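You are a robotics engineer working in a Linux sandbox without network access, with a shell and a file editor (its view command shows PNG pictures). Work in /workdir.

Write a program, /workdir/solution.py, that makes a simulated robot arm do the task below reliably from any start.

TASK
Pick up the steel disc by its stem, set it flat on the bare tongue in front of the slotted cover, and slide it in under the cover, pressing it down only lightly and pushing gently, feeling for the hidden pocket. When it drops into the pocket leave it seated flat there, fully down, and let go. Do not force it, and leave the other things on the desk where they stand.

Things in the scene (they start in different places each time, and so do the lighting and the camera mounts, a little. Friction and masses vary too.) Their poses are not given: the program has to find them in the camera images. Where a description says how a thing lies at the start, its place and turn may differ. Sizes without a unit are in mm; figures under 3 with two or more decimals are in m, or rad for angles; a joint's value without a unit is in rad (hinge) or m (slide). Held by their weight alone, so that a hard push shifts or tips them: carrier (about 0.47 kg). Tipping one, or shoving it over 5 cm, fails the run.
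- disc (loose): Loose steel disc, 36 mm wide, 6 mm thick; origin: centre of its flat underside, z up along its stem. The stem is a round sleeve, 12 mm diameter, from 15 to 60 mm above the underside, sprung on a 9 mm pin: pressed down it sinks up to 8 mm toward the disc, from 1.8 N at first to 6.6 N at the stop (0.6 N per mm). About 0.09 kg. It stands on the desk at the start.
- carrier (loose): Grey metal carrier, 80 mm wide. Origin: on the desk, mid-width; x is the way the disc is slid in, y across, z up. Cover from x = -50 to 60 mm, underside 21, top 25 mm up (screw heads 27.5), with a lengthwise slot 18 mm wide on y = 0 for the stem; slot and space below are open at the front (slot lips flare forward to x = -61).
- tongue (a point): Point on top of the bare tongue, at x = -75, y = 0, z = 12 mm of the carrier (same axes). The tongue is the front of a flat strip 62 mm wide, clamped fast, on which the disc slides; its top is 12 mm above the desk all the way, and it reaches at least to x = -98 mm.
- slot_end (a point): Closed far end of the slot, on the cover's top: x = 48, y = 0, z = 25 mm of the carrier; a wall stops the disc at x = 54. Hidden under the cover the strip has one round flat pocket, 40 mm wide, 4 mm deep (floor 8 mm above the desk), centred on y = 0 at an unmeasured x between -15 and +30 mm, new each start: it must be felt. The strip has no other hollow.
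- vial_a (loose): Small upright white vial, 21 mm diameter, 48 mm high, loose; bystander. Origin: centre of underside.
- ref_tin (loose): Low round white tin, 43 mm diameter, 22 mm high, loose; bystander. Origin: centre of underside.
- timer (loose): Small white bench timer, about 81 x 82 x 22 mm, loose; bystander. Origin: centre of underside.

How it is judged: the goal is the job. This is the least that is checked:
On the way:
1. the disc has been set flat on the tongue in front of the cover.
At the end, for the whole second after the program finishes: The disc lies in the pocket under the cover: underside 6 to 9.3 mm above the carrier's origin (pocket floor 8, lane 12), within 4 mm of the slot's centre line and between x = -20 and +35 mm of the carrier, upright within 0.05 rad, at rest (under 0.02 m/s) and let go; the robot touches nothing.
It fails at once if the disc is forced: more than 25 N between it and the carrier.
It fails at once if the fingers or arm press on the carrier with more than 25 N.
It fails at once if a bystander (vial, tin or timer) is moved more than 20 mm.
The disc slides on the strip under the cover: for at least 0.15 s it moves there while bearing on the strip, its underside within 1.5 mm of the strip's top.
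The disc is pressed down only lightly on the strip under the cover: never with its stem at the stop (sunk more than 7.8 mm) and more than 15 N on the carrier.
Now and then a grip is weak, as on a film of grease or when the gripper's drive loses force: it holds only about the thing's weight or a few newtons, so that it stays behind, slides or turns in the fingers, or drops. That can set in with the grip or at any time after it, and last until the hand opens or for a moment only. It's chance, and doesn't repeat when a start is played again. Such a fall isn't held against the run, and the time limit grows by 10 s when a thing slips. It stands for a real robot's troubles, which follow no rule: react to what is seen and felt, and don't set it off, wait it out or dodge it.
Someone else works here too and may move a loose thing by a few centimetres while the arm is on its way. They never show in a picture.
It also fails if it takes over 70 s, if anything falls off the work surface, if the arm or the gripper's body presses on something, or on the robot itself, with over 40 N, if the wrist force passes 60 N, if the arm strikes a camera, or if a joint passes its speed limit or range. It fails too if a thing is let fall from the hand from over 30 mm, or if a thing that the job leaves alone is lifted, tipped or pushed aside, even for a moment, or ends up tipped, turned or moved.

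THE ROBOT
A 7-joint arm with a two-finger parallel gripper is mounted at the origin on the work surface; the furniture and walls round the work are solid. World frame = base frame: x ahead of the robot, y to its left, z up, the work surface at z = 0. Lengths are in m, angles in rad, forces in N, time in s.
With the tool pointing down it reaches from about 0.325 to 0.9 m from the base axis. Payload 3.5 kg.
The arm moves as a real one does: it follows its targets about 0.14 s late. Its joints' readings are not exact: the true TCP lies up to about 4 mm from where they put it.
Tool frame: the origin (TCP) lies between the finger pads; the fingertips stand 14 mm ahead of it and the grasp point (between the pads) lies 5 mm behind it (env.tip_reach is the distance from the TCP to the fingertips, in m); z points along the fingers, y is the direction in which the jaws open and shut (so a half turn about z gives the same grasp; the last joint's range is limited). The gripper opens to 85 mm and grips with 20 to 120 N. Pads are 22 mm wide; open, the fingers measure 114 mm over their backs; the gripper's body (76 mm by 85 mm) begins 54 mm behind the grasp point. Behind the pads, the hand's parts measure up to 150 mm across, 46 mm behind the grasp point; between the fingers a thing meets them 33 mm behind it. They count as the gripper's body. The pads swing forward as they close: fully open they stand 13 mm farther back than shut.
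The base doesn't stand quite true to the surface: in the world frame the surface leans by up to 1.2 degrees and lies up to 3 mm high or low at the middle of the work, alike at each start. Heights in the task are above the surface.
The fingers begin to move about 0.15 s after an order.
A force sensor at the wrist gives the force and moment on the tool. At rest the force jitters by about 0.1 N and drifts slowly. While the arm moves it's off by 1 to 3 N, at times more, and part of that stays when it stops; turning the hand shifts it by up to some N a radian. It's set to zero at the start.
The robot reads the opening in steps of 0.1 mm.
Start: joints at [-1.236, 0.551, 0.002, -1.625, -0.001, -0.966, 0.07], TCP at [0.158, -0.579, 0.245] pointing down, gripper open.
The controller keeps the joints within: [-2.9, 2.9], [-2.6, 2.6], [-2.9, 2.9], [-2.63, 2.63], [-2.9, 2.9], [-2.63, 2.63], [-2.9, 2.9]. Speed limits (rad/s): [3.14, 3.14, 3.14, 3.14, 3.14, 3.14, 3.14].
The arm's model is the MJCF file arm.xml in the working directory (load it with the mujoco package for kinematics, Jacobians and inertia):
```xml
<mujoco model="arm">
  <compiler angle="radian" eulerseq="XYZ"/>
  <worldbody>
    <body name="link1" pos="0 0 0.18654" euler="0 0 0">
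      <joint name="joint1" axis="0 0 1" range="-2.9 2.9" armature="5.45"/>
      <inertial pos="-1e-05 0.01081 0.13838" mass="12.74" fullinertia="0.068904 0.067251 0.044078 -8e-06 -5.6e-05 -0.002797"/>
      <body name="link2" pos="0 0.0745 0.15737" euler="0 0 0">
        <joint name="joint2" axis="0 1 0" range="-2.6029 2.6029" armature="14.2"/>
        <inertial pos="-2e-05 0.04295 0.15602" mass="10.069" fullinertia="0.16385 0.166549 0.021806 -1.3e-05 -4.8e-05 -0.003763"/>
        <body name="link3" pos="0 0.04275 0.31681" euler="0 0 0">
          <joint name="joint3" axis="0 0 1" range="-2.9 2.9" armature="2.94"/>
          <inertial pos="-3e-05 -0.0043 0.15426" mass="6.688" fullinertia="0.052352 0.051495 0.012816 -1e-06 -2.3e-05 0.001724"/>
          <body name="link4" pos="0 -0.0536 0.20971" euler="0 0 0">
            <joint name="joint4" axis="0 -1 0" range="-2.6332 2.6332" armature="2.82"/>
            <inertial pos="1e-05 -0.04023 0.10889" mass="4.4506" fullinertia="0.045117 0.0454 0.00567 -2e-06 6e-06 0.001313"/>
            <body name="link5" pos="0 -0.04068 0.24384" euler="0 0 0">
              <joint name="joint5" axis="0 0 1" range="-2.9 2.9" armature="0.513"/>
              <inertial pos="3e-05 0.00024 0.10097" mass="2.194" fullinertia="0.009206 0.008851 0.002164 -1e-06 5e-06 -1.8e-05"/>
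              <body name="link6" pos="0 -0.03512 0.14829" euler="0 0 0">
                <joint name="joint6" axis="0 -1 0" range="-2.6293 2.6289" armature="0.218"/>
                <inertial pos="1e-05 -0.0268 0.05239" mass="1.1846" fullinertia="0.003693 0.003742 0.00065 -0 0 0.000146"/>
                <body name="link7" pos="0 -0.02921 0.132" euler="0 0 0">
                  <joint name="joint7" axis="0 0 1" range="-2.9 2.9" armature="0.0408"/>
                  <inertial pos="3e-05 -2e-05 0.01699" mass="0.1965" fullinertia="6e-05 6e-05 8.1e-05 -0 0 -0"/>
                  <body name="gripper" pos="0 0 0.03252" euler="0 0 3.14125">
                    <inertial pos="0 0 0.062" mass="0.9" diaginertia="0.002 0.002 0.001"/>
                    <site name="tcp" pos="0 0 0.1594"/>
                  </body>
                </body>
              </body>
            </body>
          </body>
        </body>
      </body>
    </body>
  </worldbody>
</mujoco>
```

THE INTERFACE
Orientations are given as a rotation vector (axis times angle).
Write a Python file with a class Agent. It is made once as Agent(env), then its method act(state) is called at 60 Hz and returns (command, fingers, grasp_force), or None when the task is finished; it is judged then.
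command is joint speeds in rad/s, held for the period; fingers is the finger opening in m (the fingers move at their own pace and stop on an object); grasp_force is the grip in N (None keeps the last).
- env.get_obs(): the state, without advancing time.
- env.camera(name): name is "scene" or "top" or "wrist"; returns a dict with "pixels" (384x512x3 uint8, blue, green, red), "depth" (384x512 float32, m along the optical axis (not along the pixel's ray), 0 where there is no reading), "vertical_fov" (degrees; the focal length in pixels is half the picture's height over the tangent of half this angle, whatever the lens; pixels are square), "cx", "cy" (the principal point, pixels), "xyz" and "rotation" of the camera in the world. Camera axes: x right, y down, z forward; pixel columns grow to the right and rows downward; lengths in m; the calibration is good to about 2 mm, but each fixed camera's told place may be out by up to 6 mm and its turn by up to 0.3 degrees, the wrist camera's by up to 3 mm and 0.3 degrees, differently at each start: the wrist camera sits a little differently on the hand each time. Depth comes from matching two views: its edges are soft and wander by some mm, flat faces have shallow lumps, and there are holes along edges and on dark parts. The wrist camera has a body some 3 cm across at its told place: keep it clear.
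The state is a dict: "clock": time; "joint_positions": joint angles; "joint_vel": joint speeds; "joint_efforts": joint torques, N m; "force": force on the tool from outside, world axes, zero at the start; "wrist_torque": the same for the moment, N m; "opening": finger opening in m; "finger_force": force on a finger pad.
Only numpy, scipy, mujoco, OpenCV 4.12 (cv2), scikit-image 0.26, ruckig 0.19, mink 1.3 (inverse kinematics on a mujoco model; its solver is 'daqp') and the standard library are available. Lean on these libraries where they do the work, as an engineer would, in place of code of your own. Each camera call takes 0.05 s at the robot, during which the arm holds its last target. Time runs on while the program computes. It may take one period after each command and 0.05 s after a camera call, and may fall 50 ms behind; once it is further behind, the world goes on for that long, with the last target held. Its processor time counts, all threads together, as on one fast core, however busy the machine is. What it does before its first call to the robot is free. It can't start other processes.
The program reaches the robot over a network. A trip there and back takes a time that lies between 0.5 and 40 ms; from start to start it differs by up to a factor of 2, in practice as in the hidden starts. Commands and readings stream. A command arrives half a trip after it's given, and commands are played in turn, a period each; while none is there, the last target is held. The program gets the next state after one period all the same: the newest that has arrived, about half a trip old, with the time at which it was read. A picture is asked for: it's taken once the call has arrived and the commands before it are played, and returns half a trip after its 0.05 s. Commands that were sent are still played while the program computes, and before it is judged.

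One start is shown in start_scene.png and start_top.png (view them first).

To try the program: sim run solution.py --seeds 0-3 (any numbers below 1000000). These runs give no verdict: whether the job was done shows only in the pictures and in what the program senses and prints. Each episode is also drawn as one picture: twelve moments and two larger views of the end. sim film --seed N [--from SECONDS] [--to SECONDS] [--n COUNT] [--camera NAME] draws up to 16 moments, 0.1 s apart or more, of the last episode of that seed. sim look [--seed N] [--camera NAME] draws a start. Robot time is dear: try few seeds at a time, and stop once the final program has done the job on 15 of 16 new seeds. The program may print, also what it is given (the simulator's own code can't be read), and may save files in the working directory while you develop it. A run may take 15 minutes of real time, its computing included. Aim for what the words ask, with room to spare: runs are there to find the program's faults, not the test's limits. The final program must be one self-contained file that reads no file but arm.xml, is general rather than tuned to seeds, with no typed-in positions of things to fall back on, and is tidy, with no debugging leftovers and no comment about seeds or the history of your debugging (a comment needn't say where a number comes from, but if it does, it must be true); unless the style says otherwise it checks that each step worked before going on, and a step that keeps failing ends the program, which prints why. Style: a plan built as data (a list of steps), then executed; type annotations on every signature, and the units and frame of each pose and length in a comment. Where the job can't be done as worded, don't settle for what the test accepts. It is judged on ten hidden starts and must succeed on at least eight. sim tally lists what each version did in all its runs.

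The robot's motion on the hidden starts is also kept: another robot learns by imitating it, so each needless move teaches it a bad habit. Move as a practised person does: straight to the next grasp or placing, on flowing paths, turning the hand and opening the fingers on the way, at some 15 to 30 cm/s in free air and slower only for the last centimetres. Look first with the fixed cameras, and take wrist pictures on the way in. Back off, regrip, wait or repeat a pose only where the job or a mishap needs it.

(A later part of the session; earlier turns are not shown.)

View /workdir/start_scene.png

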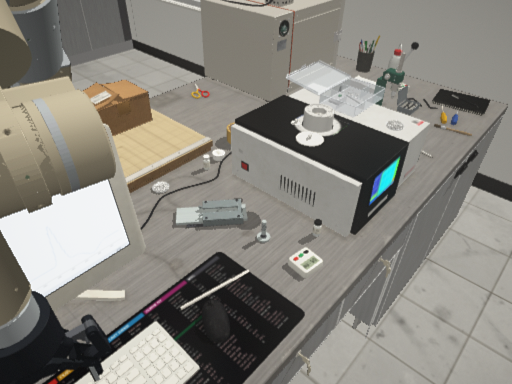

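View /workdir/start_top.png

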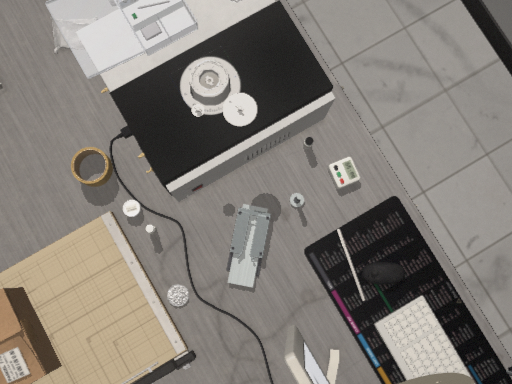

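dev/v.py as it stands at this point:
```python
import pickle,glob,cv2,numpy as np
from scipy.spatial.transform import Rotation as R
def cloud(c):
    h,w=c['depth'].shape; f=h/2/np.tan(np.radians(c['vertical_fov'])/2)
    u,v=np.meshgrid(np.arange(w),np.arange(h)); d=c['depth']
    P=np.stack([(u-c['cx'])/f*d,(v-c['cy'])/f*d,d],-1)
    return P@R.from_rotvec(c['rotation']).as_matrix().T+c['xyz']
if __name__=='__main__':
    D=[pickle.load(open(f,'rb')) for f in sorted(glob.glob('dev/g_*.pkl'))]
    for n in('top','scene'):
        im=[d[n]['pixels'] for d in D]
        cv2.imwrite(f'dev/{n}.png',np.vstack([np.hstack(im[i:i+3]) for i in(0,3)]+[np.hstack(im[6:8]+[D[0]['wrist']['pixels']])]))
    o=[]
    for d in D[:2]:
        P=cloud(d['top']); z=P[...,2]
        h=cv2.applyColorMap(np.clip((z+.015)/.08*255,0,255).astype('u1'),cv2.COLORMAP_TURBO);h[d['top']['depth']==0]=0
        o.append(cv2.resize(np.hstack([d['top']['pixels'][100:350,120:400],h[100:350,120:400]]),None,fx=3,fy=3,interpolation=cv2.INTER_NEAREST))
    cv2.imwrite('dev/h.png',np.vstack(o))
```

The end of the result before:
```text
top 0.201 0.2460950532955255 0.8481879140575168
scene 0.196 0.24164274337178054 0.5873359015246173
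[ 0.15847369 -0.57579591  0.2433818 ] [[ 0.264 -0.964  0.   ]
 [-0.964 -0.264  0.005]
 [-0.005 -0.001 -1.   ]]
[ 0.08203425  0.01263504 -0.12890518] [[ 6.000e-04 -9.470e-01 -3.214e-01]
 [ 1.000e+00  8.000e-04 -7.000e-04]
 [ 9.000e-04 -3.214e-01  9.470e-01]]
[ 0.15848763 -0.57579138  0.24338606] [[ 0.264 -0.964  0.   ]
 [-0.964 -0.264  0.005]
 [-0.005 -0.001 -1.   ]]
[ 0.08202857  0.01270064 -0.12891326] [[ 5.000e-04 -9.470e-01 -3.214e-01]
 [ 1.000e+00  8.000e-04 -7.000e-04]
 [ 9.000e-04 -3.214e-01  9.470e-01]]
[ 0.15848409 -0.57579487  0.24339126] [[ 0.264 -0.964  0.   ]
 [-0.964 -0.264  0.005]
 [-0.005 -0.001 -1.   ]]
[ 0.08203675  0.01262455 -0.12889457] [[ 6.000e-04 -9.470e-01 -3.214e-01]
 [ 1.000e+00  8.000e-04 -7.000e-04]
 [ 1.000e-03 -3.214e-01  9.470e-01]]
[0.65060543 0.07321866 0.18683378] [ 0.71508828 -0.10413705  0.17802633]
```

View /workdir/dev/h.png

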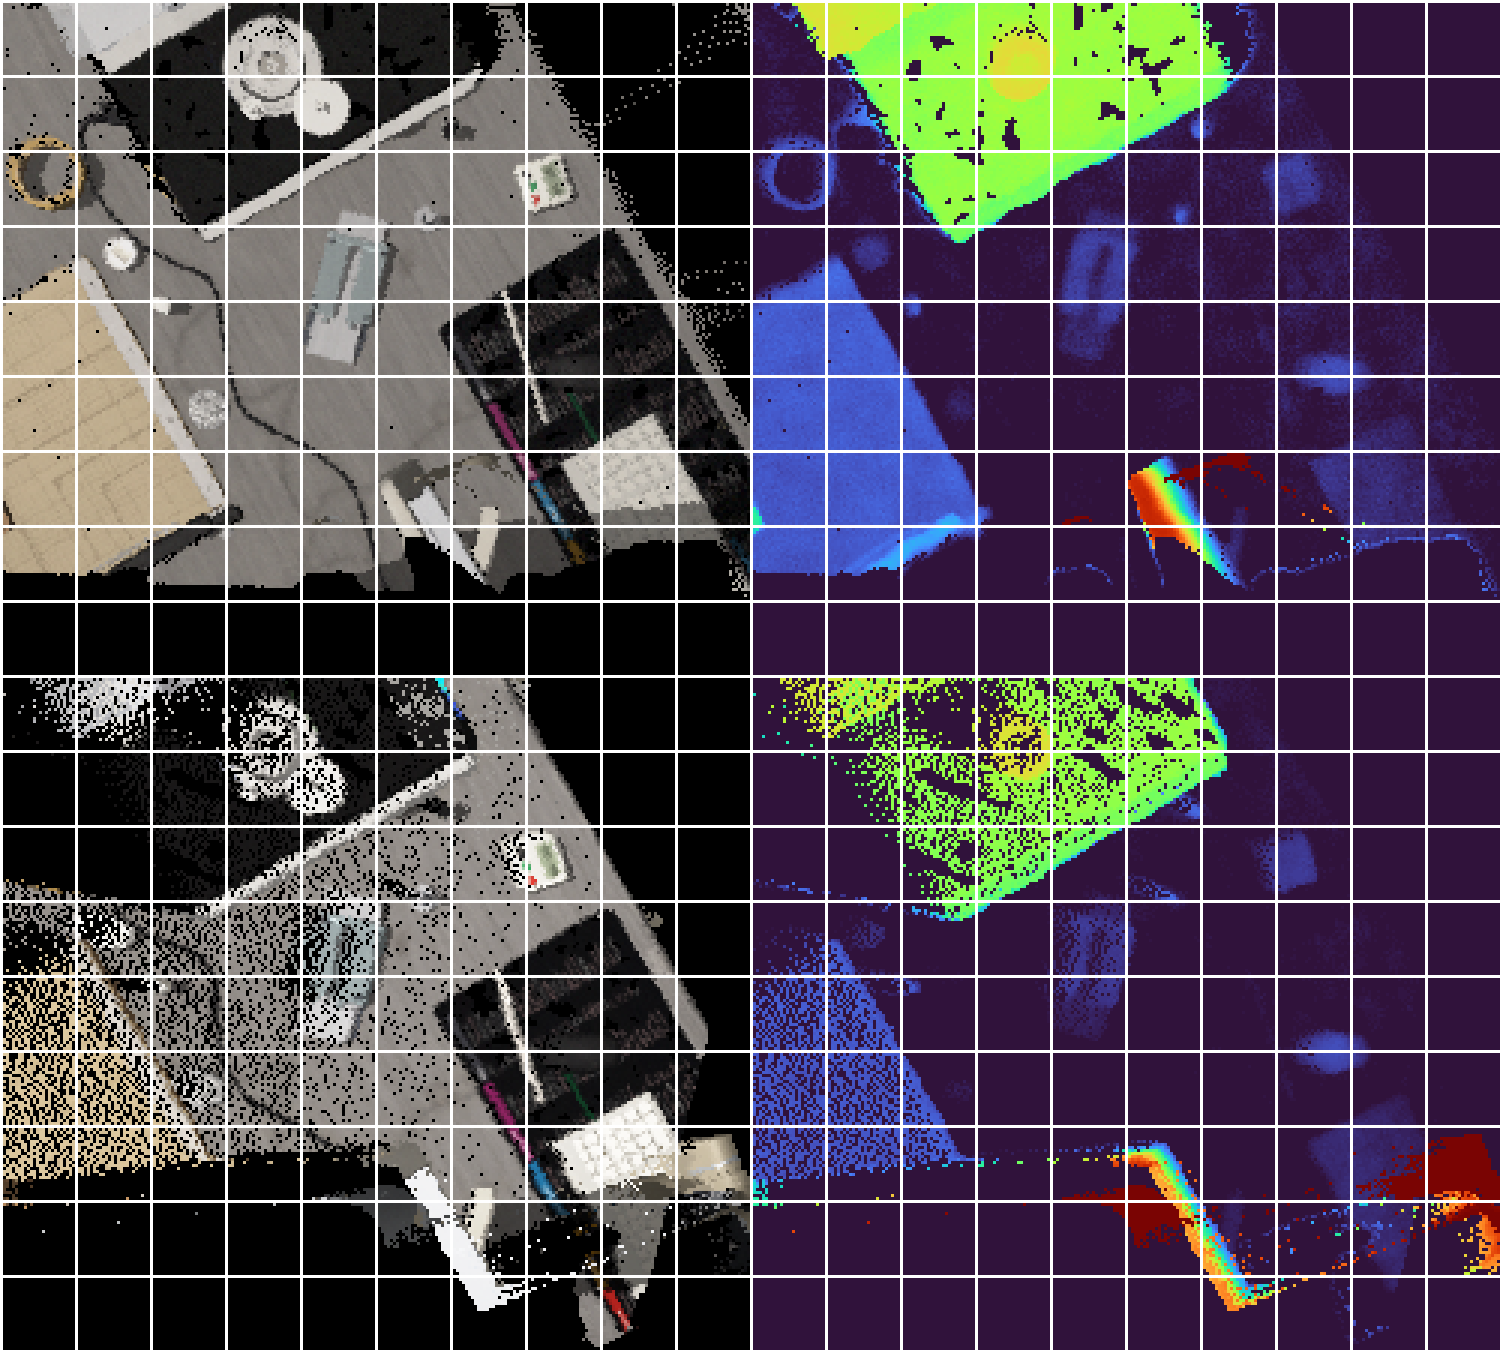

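```bash
cd /workdir; cat > dev/ex.py <<'E'
import numpy as np, pickle, mujoco
from scipy.spatial.transform import Rotation as R
DT=1/60
class Agent:
    def __init__(s, env):
        s.env=env; s.m=mujoco.MjModel.from_xml_path('arm.xml'); s.d=mujoco.MjData(s.m)
        s.st=env.get_obs(); s.q=s.st['joint_positions'].copy(); s.q0=s.q.copy()
        s.p,Rm=s.fk(s.q); s.yaw=np.arctan2(Rm[1,0],Rm[0,0]); s.g=s.run(); s.log=[]; s.pics=[]; s.f=0.05
    def fk(s,q):
        s.d.qpos[:]=q; mujoco.mj_kinematics(s.m,s.d); mujoco.mj_comPos(s.m,s.d); return s.d.site_xpos[0].copy(), s.d.site_xmat[0].reshape(3,3).copy()
    def go(s,p,yaw,T,snap=()):
        p0,y0=s.p.copy(),s.yaw; n=int(T*60)
        for i in range(1,n+1):
            u=i/n; u=u**3*(10-15*u+6*u*u); s.p=p0+(np.array(p)-p0)*u; s.yaw=y0+(yaw-y0)*u
            if i in snap: s.snap()
            yield
    def wait(s,T):
        for i in range(int(T*60)): yield
    def snap(s):
        c=s.env.camera('wrist'); c['before']=s.st; c['after']=s.env.get_obs(); s.pics.append(c)
    def run(s):
        yield from s.go([.61,-.18,.14],-1.3,3,(120,150)); yield from s.wait(.4); s.snap()
        yield from s.go([.61,-.18,.09],-1.3,.6); yield from s.wait(.4); s.snap()
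        yield from s.go([.46,-.05,.07],-1.8,1.5,(45,)); yield from s.wait(.4); s.snap()
        yield from s.go([.46,-.05,.07],-1.0,1); yield from s.wait(.4); s.snap()
        s.f=0.012
        yield from s.go([.46,-.05,.07],-0.23,1); yield from s.wait(.4); s.snap()
        yield from s.go([.53,-.066,.07],-0.23,4); yield from s.wait(.6); s.snap()
        pickle.dump((s.log,s.pics),open('/workdir/dev/ex.pkl','wb'))
    def act(s,st):
        s.st=st
        try: next(s.g)
        except StopIteration: return None
        q=s.q.copy(); c,n=np.cos(s.yaw),np.sin(s.yaw); Rd=np.array([[c,n,0],[n,-c,0],[0,0,-1]])
        for k in range(2):
            p,Rm=s.fk(q); J=np.zeros((6,7)); mujoco.mj_jacSite(s.m,s.d,J[:3],J[3:],0); J[:,2]=0
            q+=np.linalg.pinv(J)@np.r_[s.p-p,R.from_matrix(Rd@Rm.T).as_rotvec()]
        v=(q-s.q)/DT; s.q=q
        s.log.append(np.r_[st['clock'],s.p,s.fk(st['joint_positions'])[0],st['force'],st['opening'],q,st['joint_positions']])
        return v,s.f,40
E
sim run dev/ex.py --seeds 1; python - <<'E'
import pickle,cv2,numpy as np,sys
sys.path.insert(0,'dev');from v import *
L,P=pickle.load(open('dev/ex.pkl','rb'));L=np.array(L)
np.set_printoptions(precision=2,suppress=True,linewidth=200)
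for l in L[::15]: print('%.2f'%l[0],l[1:4]*1e3,(l[4:7]-l[1:4])*1e3,l[7:10],l[10]*1e3,(l[18:25]-l[11:18])*1e3)
for c in P: print(c['before']['clock'],c['after']['clock'],c.keys())
im=[c['pixels'] for c in P]
cv2.imwrite('dev/a.png',np.vstack([np.hstack(im[i:i+3]) for i in(0,3,6)]))
im=[]
for c in P:
    h=cv2.applyColorMap(np.clip((cloud(c)[...,2]+.015)/.08*255,0,255).astype('u1'),cv2.COLORMAP_TURBO);h[c['depth']==0]=0;im.append(h)
cv2.imwrite('dev/b.png',np.vstack([np.hstack(im[i:i+3]) for i in(0,3,6)]))
E
python -c "import matplotlib"
```

View /workdir/dev/a.png

View /workdir/dev/b.png

```text
seed 1: ran (15.6 s)
  peaks (forces smoothed over 0.04 s; joint_speed as a share of its limit): {'wrist_N': 2.77, 'joint_speed': 0.45}
seed 1 drawn, picture: /workdir/pics/film_9_1.png
1 run
0.00 [ 158.48 -575.79  243.37] [-0. -0.  0.] [0. 0. 0.] 85.375 [-0.98  2.68  0.    5.33  2.21 -7.83 -2.25]
0.24 [ 161.24 -573.37  242.74] [-2.53 -3.74  1.79] [ 0.42  0.17 -0.1 ] 75.5 [-5.8   1.53 -0.3   8.34 -0.04 -4.53 -5.36]
0.49 [ 175.99 -560.44  239.36] [-11.41 -12.39   4.12] [-0.38 -0.03  0.57] 50.0 [-23.75   6.71  -1.41  24.88  -0.92 -13.59 -22.72]
0.74 [ 207.9  -532.47  232.06] [-22.46 -22.71   7.05] [-0.35  0.45 -1.23] 50.0 [-49.47  10.38  -1.66  41.29  -1.11 -25.56 -48.73]
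0.99 [ 256.99 -489.44  220.82] [-33.07 -32.7    9.84] [-0.08 -0.8   0.22] 50.0 [-78.21   8.03  -1.7   47.16  -1.13 -33.33 -77.79]
1.24 [ 319.45 -434.69  206.52] [-40.94 -40.31  12.06] [-0.73 -0.35 -0.16] 50.0 [-102.81   -2.59   -1.7    36.52   -1.05  -32.83 -102.62]
1.49 [ 388.94 -373.77  190.61] [-44.21 -44.01  13.9 ] [-0.29  0.73  0.42] 50.0 [-113.69  -19.6    -1.61   11.57   -0.88  -23.21 -114.07]
1.74 [ 457.92 -313.31  174.82] [-43.53 -42.21  13.13] [-1.59  0.78 -1.37] 50.0 [-105.95  -32.95   -1.46  -18.93   -0.92   -8.1  -107.11]
2.06 [ 518.92 -259.84  160.85] [-20.38 -22.22   7.62] [-0.64  0.85  0.29] 50.0 [-48.47 -23.73  -0.86 -22.76  -0.95   6.36 -51.91]
2.31 [ 565.87 -218.69  150.1 ] [-26.73 -27.53   9.13] [2.13 0.84 1.2 ] 50.0 [-55.47 -33.86  -2.06 -41.49  -1.38  14.74 -56.78]
2.62 [ 595.39 -192.81  143.35] [ -7.72 -10.59   3.88] [0.73 0.95 0.98] 50.0 [-17.16 -12.49  -2.   -14.89  -1.36   7.88 -19.31]
2.88 [ 608.12 -181.65  140.43] [-4.52 -8.44  3.66] [ 0.24  1.2  -0.24] 50.0 [-12.77  -9.61  -1.46  -9.28  -1.29   5.52 -12.22]
3.12 [ 610. -180.  140.] [ 1.59 -2.85  1.83] [0.12 0.02 0.21] 50.0 [-1.78 -1.04 -1.61  3.29 -1.34  0.66 -1.66]
3.38 [ 610. -180.  140.] [ 2.45 -2.35  2.  ] [-0.13  0.17 -0.07] 50.0 [-0.57 -0.47 -1.75  5.12 -1.35 -0.19 -0.01]
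3.69 [ 610.   -180.    137.31] [ 2.6  -2.09  4.52] [ 0.1  -0.02 -0.12] 50.0 [-0.15 -3.64 -1.73  6.92 -1.33 -5.28  0.01]
3.94 [ 610.   -180.    104.92] [ 4.1  -2.3  26.31] [-0.87 -0.42 -1.51] 50.0 [  0.14 -33.3   -1.83  17.95  -1.07 -42.45  -0.22]
4.19 [ 610. -180.   90.] [ 1.4  -1.49  5.68] [-0.45 -0.37 -0.91] 50.0 [ -0.09  -5.63  -1.44   7.36  -0.78 -12.8   -0.06]
4.44 [ 610. -180.   90.] [ 2.96 -1.86  1.68] [-0.03 -0.   -0.04] 50.0 [ 0.03  0.1  -1.59  5.93 -0.87 -0.67  0.  ]
4.76 [ 609.37 -179.46   89.92] [ 3.61 -2.42  1.96] [ 0.3  -0.04 -0.15] 50.0 [-0.59  0.46 -1.61  7.89 -0.87 -1.73 -2.7 ]
5.01 [ 595.34 -167.29   88.05] [ 14.08 -11.99   2.9 ] [ 0.03 -0.3   0.46] 50.0 [-11.84  14.44  -1.69  46.55  -1.16 -26.25 -46.97]
5.26 [ 559.48 -136.21   83.26] [ 28.51 -23.97   4.98] [ 0.4   0.96 -2.33] 50.0 [ -28.92   28.44   -1.75   93.82   -0.91  -59.02 -111.19]
5.58 [513.48 -96.35  77.13] [ 29.36 -23.18   6.13] [ 2.57 -0.04  0.23] 50.0 [ -33.79   20.92   -1.69   88.09   -0.91  -60.   -121.03]
5.83 [476.42 -64.23  72.19] [ 27.33 -21.42   5.45] [-0.88  0.34 -0.23] 50.0 [ -37.04   14.83   -1.89   76.53   -0.77  -54.37 -115.61]
6.08 [460.92 -50.8   70.12] [13.01 -8.15  3.76] [ 0.17 -0.7   1.11] 50.0 [-14.25   2.08  -1.77  31.21  -0.91 -21.35 -46.46]
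6.33 [460. -50.  70.] [ 4.99 -1.51  2.05] [-0.21  0.11 -0.45] 50.0 [-0.61 -1.62 -1.84  7.71 -1.25 -1.75 -3.43]
6.58 [460. -50.  70.] [ 4.08 -1.49  1.38] [-0.23  0.29  0.28] 50.0 [-0.53 -0.66 -1.9   6.05 -1.32 -0.21 -0.04]
6.89 [460. -50.  70.] [ 3.62 -1.32  1.03] [ 0.14 -0.32 -0.08] 50.0 [-0.19 -0.08 -1.9   5.57 -1.31 -0.17 52.27]
7.14 [460. -50.  70.] [ 3.57 -1.26  1.01] [0.06 1.01 0.23] 50.0 [ -0.07  -0.04  -1.89   5.51  -1.31  -0.16 205.98]
7.39 [460. -50.  70.] [ 3.57 -1.26  1.01] [-0.35 -0.98 -0.23] 50.0 [ -0.05  -0.05  -1.9    5.5   -1.32  -0.17 213.73]
7.64 [460. -50.  70.] [ 3.58 -1.25  1.01] [-0.33 -0.2   0.24] 50.0 [-0.04 -0.03 -1.89  5.51 -1.32 -0.16 61.42]
7.89 [460. -50.  70.] [ 3.6  -1.16  0.99] [ 0.42  0.02 -0.03] 50.0 [-0.05 -0.05 -1.71  5.51 -1.32 -0.15  2.94]
8.21 [460. -50.  70.] [ 3.52 -1.12  0.97] [ 0.21  0.14 -0.04] 50.0 [-0.05 -0.04 -1.64  5.37 -1.32 -0.17  2.09]
8.46 [460. -50.  70.] [ 3.52 -1.11  0.96] [ 0.36  0.16 -0.32] 31.75 [ -0.05  -0.04  -1.63   5.37  -1.3   -0.17 111.22]
8.71 [460. -50.  70.] [ 3.52 -1.13  0.97] [ 0.39 -0.22 -0.52] 12.0 [ -0.07  -0.05  -1.64   5.38  -1.31  -0.16 226.29]
8.96 [460. -50.  70.] [ 3.52 -1.12  0.97] [-0.3   0.39 -0.09] 12.0 [ -0.05  -0.06  -1.64   5.36  -1.32  -0.16 154.1 ]
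9.21 [460. -50.  70.] [ 3.52 -1.12  0.97] [0.38 0.35 0.57] 12.0 [-0.04 -0.05 -1.64  5.38 -1.31 -0.16 19.18]
9.46 [460. -50.  70.] [ 3.52 -1.11  0.97] [ 0.4   0.41 -0.43] 12.0 [-0.05 -0.06 -1.64  5.37 -1.31 -0.16  0.63]
9.78 [460.05 -50.01  70.  ] [ 3.44 -1.11  0.92] [0.22 0.58 0.15] 12.0 [-0.03  0.02 -1.64  5.24 -1.31 -0.08  0.  ]
10.03 [460.67 -50.15  70.  ] [ 2.78 -0.97  0.86] [ 0.24  0.42 -0.05] 12.0 [ 0.25 -0.36 -1.65  3.57 -1.33  1.09  0.22]
10.28 [462.48 -50.57  70.  ] [ 2.21 -0.57  0.91] [ 0.44  0.03 -0.14] 12.0 [ 1.08 -1.06 -1.64  1.55 -1.37  2.9   0.61]
10.53 [465.79 -51.32  70.  ] [ 1.27 -0.16  0.96] [-0.02  0.17  0.01] 12.0 [ 1.95 -1.9  -1.64 -0.87 -1.44  4.31  1.08]
10.78 [470.66 -52.44  70.  ] [ 0.21 -0.27  0.96] [-0.14  0.72 -0.21] 12.0 [ 1.66 -2.73 -1.62 -3.57 -1.53  6.05  1.52]
11.03 [476.92 -53.87  70.  ] [-0.73 -0.15  0.97] [-0.16  0.31  0.14] 12.0 [ 1.8  -3.53 -1.61 -6.02 -1.33  7.67  1.91]
11.28 [484.26 -55.55  70.  ] [-1.47 -0.02  0.98] [0.13 0.9  0.03] 12.0 [ 1.98 -4.16 -1.6  -7.97 -1.28  8.91  2.14]
11.53 [492.27 -57.38  70.  ] [-1.88  0.07  1.  ] [ 0.17 -0.1  -0.51] 12.0 [ 2.1  -4.6  -1.58 -9.13 -1.25  9.64  2.22]
11.78 [500.44 -59.24  70.  ] [-1.99  0.07  1.01] [ 0.28  0.62 -0.08] 12.0 [ 2.08 -4.76 -1.59 -9.46 -1.24  9.77  2.2 ]
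12.03 [508.28 -61.04  70.  ] [-1.75 -0.01  1.05] [ 0.92 -0.02 -0.06] 12.0 [ 1.88 -4.63 -1.56 -8.83 -1.23  9.29  2.03]
12.28 [515.31 -62.64  70.  ] [-1.18 -0.16  1.08] [ 0.24  0.65 -0.25] 12.0 [ 1.63 -4.2  -1.55 -7.32 -1.22  8.24  1.75]
12.53 [521.13 -63.97  70.  ] [-0.37 -0.36  1.11] [-0.07  0.38  0.47] 12.0 [ 1.3  -3.5  -1.54 -5.12 -1.21  6.76  1.39]
12.78 [525.48 -64.97  70.  ] [ 0.61 -0.58  1.15] [-0.02  0.3   0.32] 12.0 [ 0.95 -2.62 -1.53 -2.39 -1.19  4.93  1.01]
13.03 [528.28 -65.61  70.  ] [ 1.63 -0.83  1.17] [-0.19  0.48  0.28] 12.0 [ 0.58 -1.67 -1.52  0.48 -1.18  3.04  0.63]
13.28 [529.64 -65.92  70.  ] [ 2.56 -1.03  1.2 ] [0.19 0.56 0.01] 12.0 [ 0.25 -0.81 -1.49  3.07 -1.17  1.33  0.31]
13.53 [529.99 -66.    70.  ] [ 3.2  -1.19  1.23] [ 0.31  0.54 -0.17] 12.0 [ 0.05 -0.24 -1.51  4.85 -1.17  0.17  0.08]
13.78 [530. -66.  70.] [ 3.38 -1.22  1.23] [ 0.29  0.69 -0.13] 12.0 [ 0.   -0.05 -1.51  5.37 -1.18 -0.18 -0.  ]
14.03 [530. -66.  70.] [ 3.41 -1.23  1.22] [ 0.56  0.26 -0.11] 12.0 [-0.02 -0.03 -1.51  5.42 -1.16 -0.19  0.  ]
1.975 2.0417 dict_keys(['pixels', 'depth', 'vertical_fov', 'cx', 'cy', 'xyz', 'rotation', 'before', 'after'])
2.5417 2.6083 dict_keys(['pixels', 'depth', 'vertical_fov', 'cx', 'cy', 'xyz', 'rotation', 'before', 'after'])
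3.525 3.5917 dict_keys(['pixels', 'depth', 'vertical_fov', 'cx', 'cy', 'xyz', 'rotation', 'before', 'after'])
4.5917 4.6583 dict_keys(['pixels', 'depth', 'vertical_fov', 'cx', 'cy', 'xyz', 'rotation', 'before', 'after'])
5.3917 5.4583 dict_keys(['pixels', 'depth', 'vertical_fov', 'cx', 'cy', 'xyz', 'rotation', 'before', 'after'])
6.625 6.6917 dict_keys(['pixels', 'depth', 'vertical_fov', 'cx', 'cy', 'xyz', 'rotation', 'before', 'after'])
8.0917 8.1583 dict_keys(['pixels', 'depth', 'vertical_fov', 'cx', 'cy', 'xyz', 'rotation', 'before', 'after'])
9.5583 9.625 dict_keys(['pixels', 'depth', 'vertical_fov', 'cx', 'cy', 'xyz', 'rotation', 'before', 'after'])
14.225 14.2917 dict_keys(['pixels', 'depth', 'vertical_fov', 'cx', 'cy', 'xyz', 'rotation', 'before', 'after'])
Traceback (most recent call last):
  File "<string>", line 1, in <module>
    import matplotlib
ModuleNotFoundError: No module named 'matplotlib'
```

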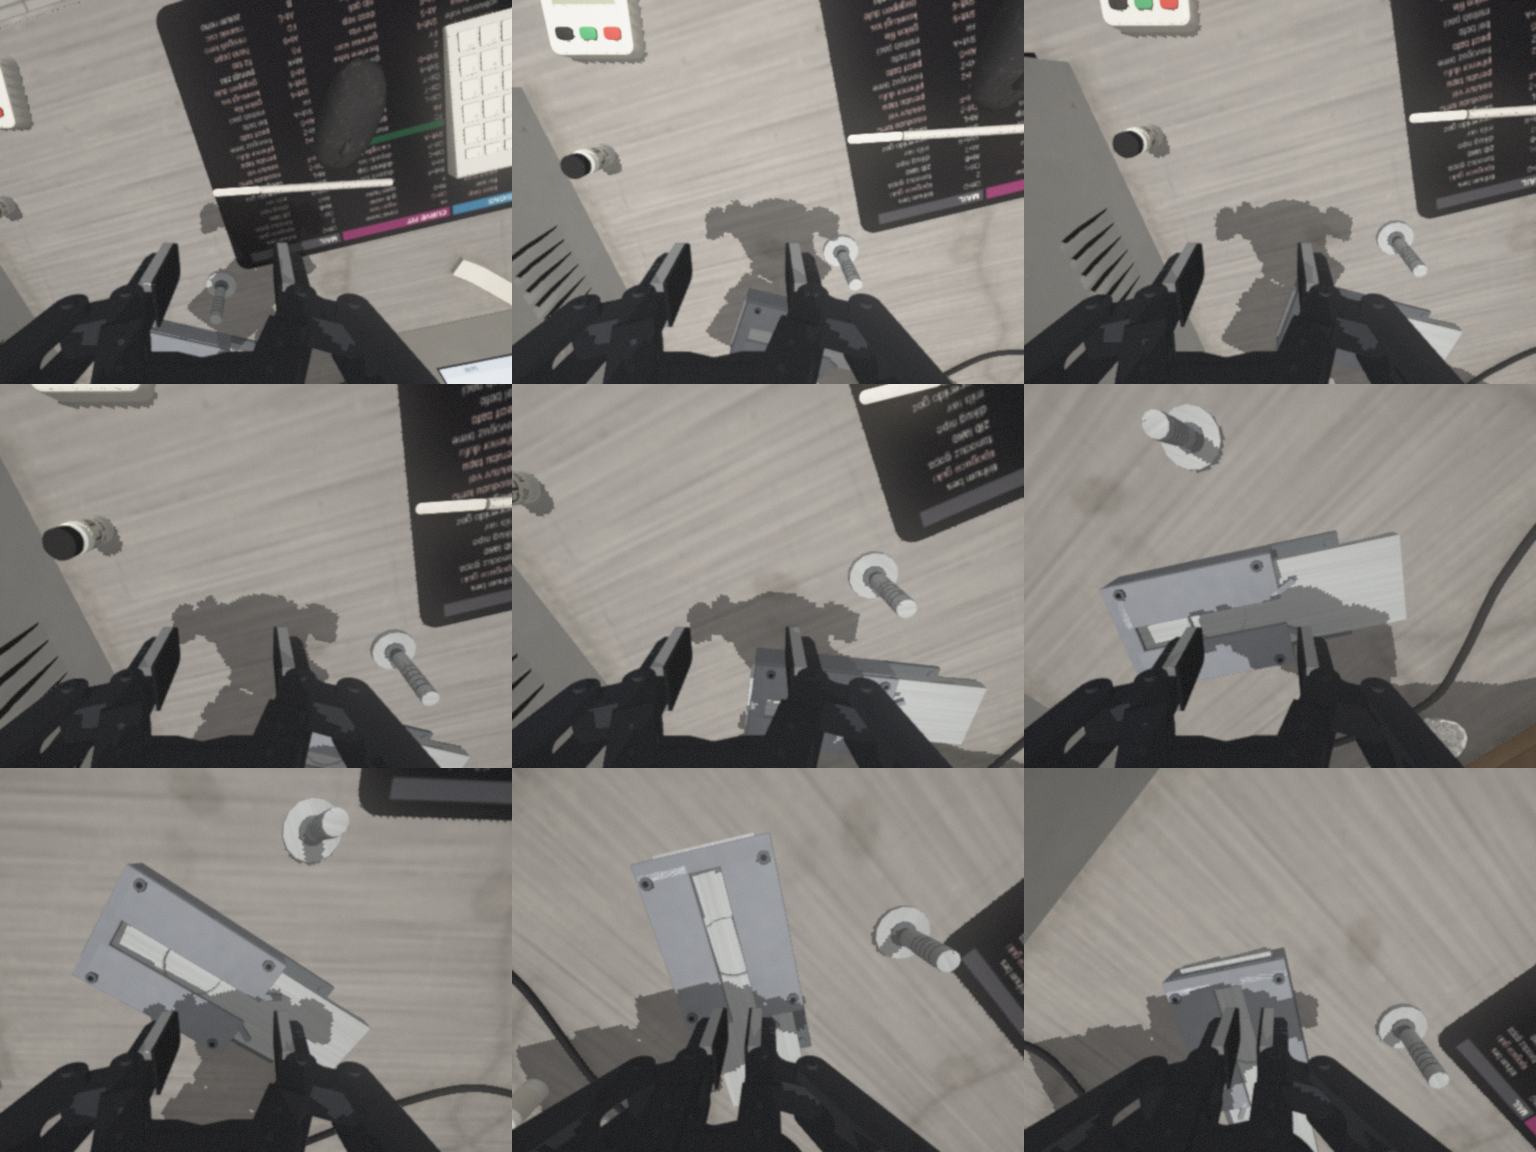

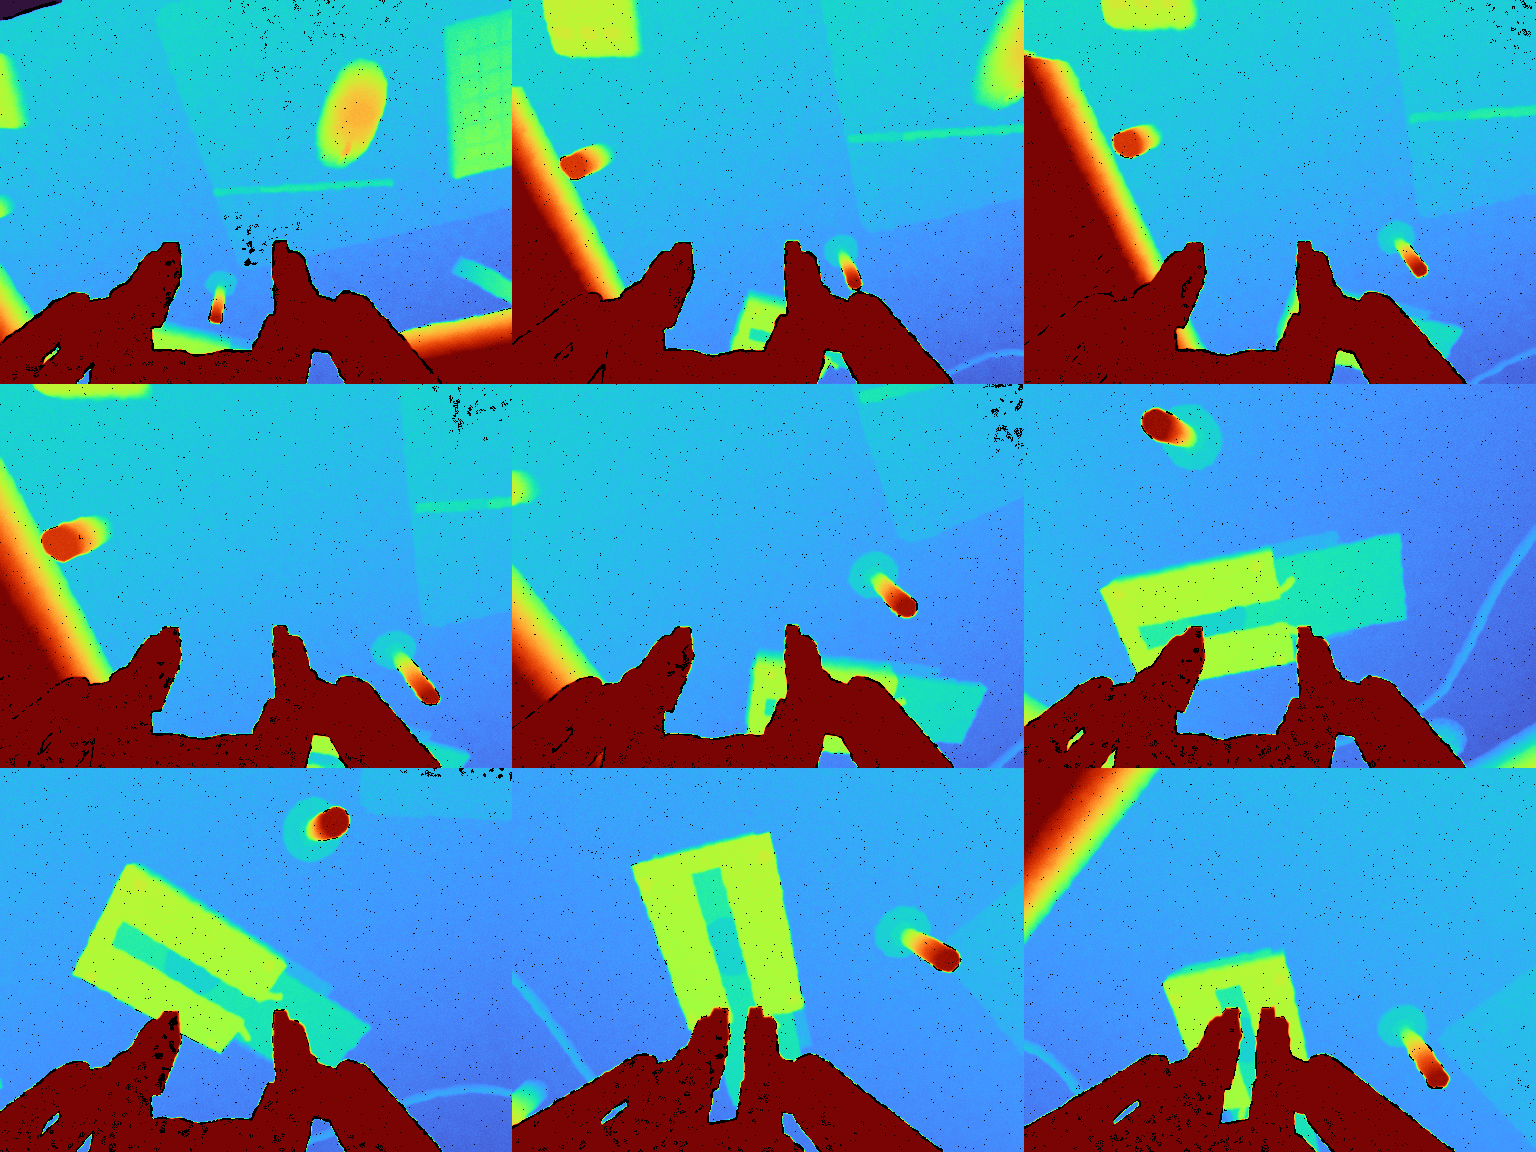

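```bash
cd /workdir; cat > dev/z.py <<'E'
from v import *
D=[pickle.load(open(f,'rb')) for f in sorted(glob.glob('dev/g_*.pkl'))]
L,W=pickle.load(open('dev/ex.pkl','rb'))
o=[]
for c,(r0,c0) in ((W[7],(50,100)),(W[6],(80,50))):
    z=cloud(c)[...,2]
    h=cv2.applyColorMap(np.clip((z+.005)/.04*255,0,255).astype('u1'),cv2.COLORMAP_TURBO);h[c['depth']==0]=0
    o.append(cv2.resize(np.hstack([c['pixels'][r0:r0+230,c0:c0+260],h[r0:r0+230,c0:c0+260]]),None,fx=3.3,fy=3.3,interpolation=0))
cv2.imwrite('dev/a.png',np.vstack(o))
o=[]
for d in D:
    c=d['top'];z=cloud(c)[...,2]
    h=cv2.applyColorMap(np.clip((z+.015)/.08*255,0,255).astype('u1'),cv2.COLORMAP_TURBO);h[c['depth']==0]=0
    o.append(cv2.resize(np.vstack([c['pixels'][120:250,260:370],h[120:250,260:370]]),None,fx=3.5,fy=3,interpolation=0))
cv2.imwrite('dev/b.png',np.vstack([np.hstack(o[:4]),np.hstack(o[4:])]))
E
python dev/z.py
```

View /workdir/dev/a.png

View /workdir/dev/b.png

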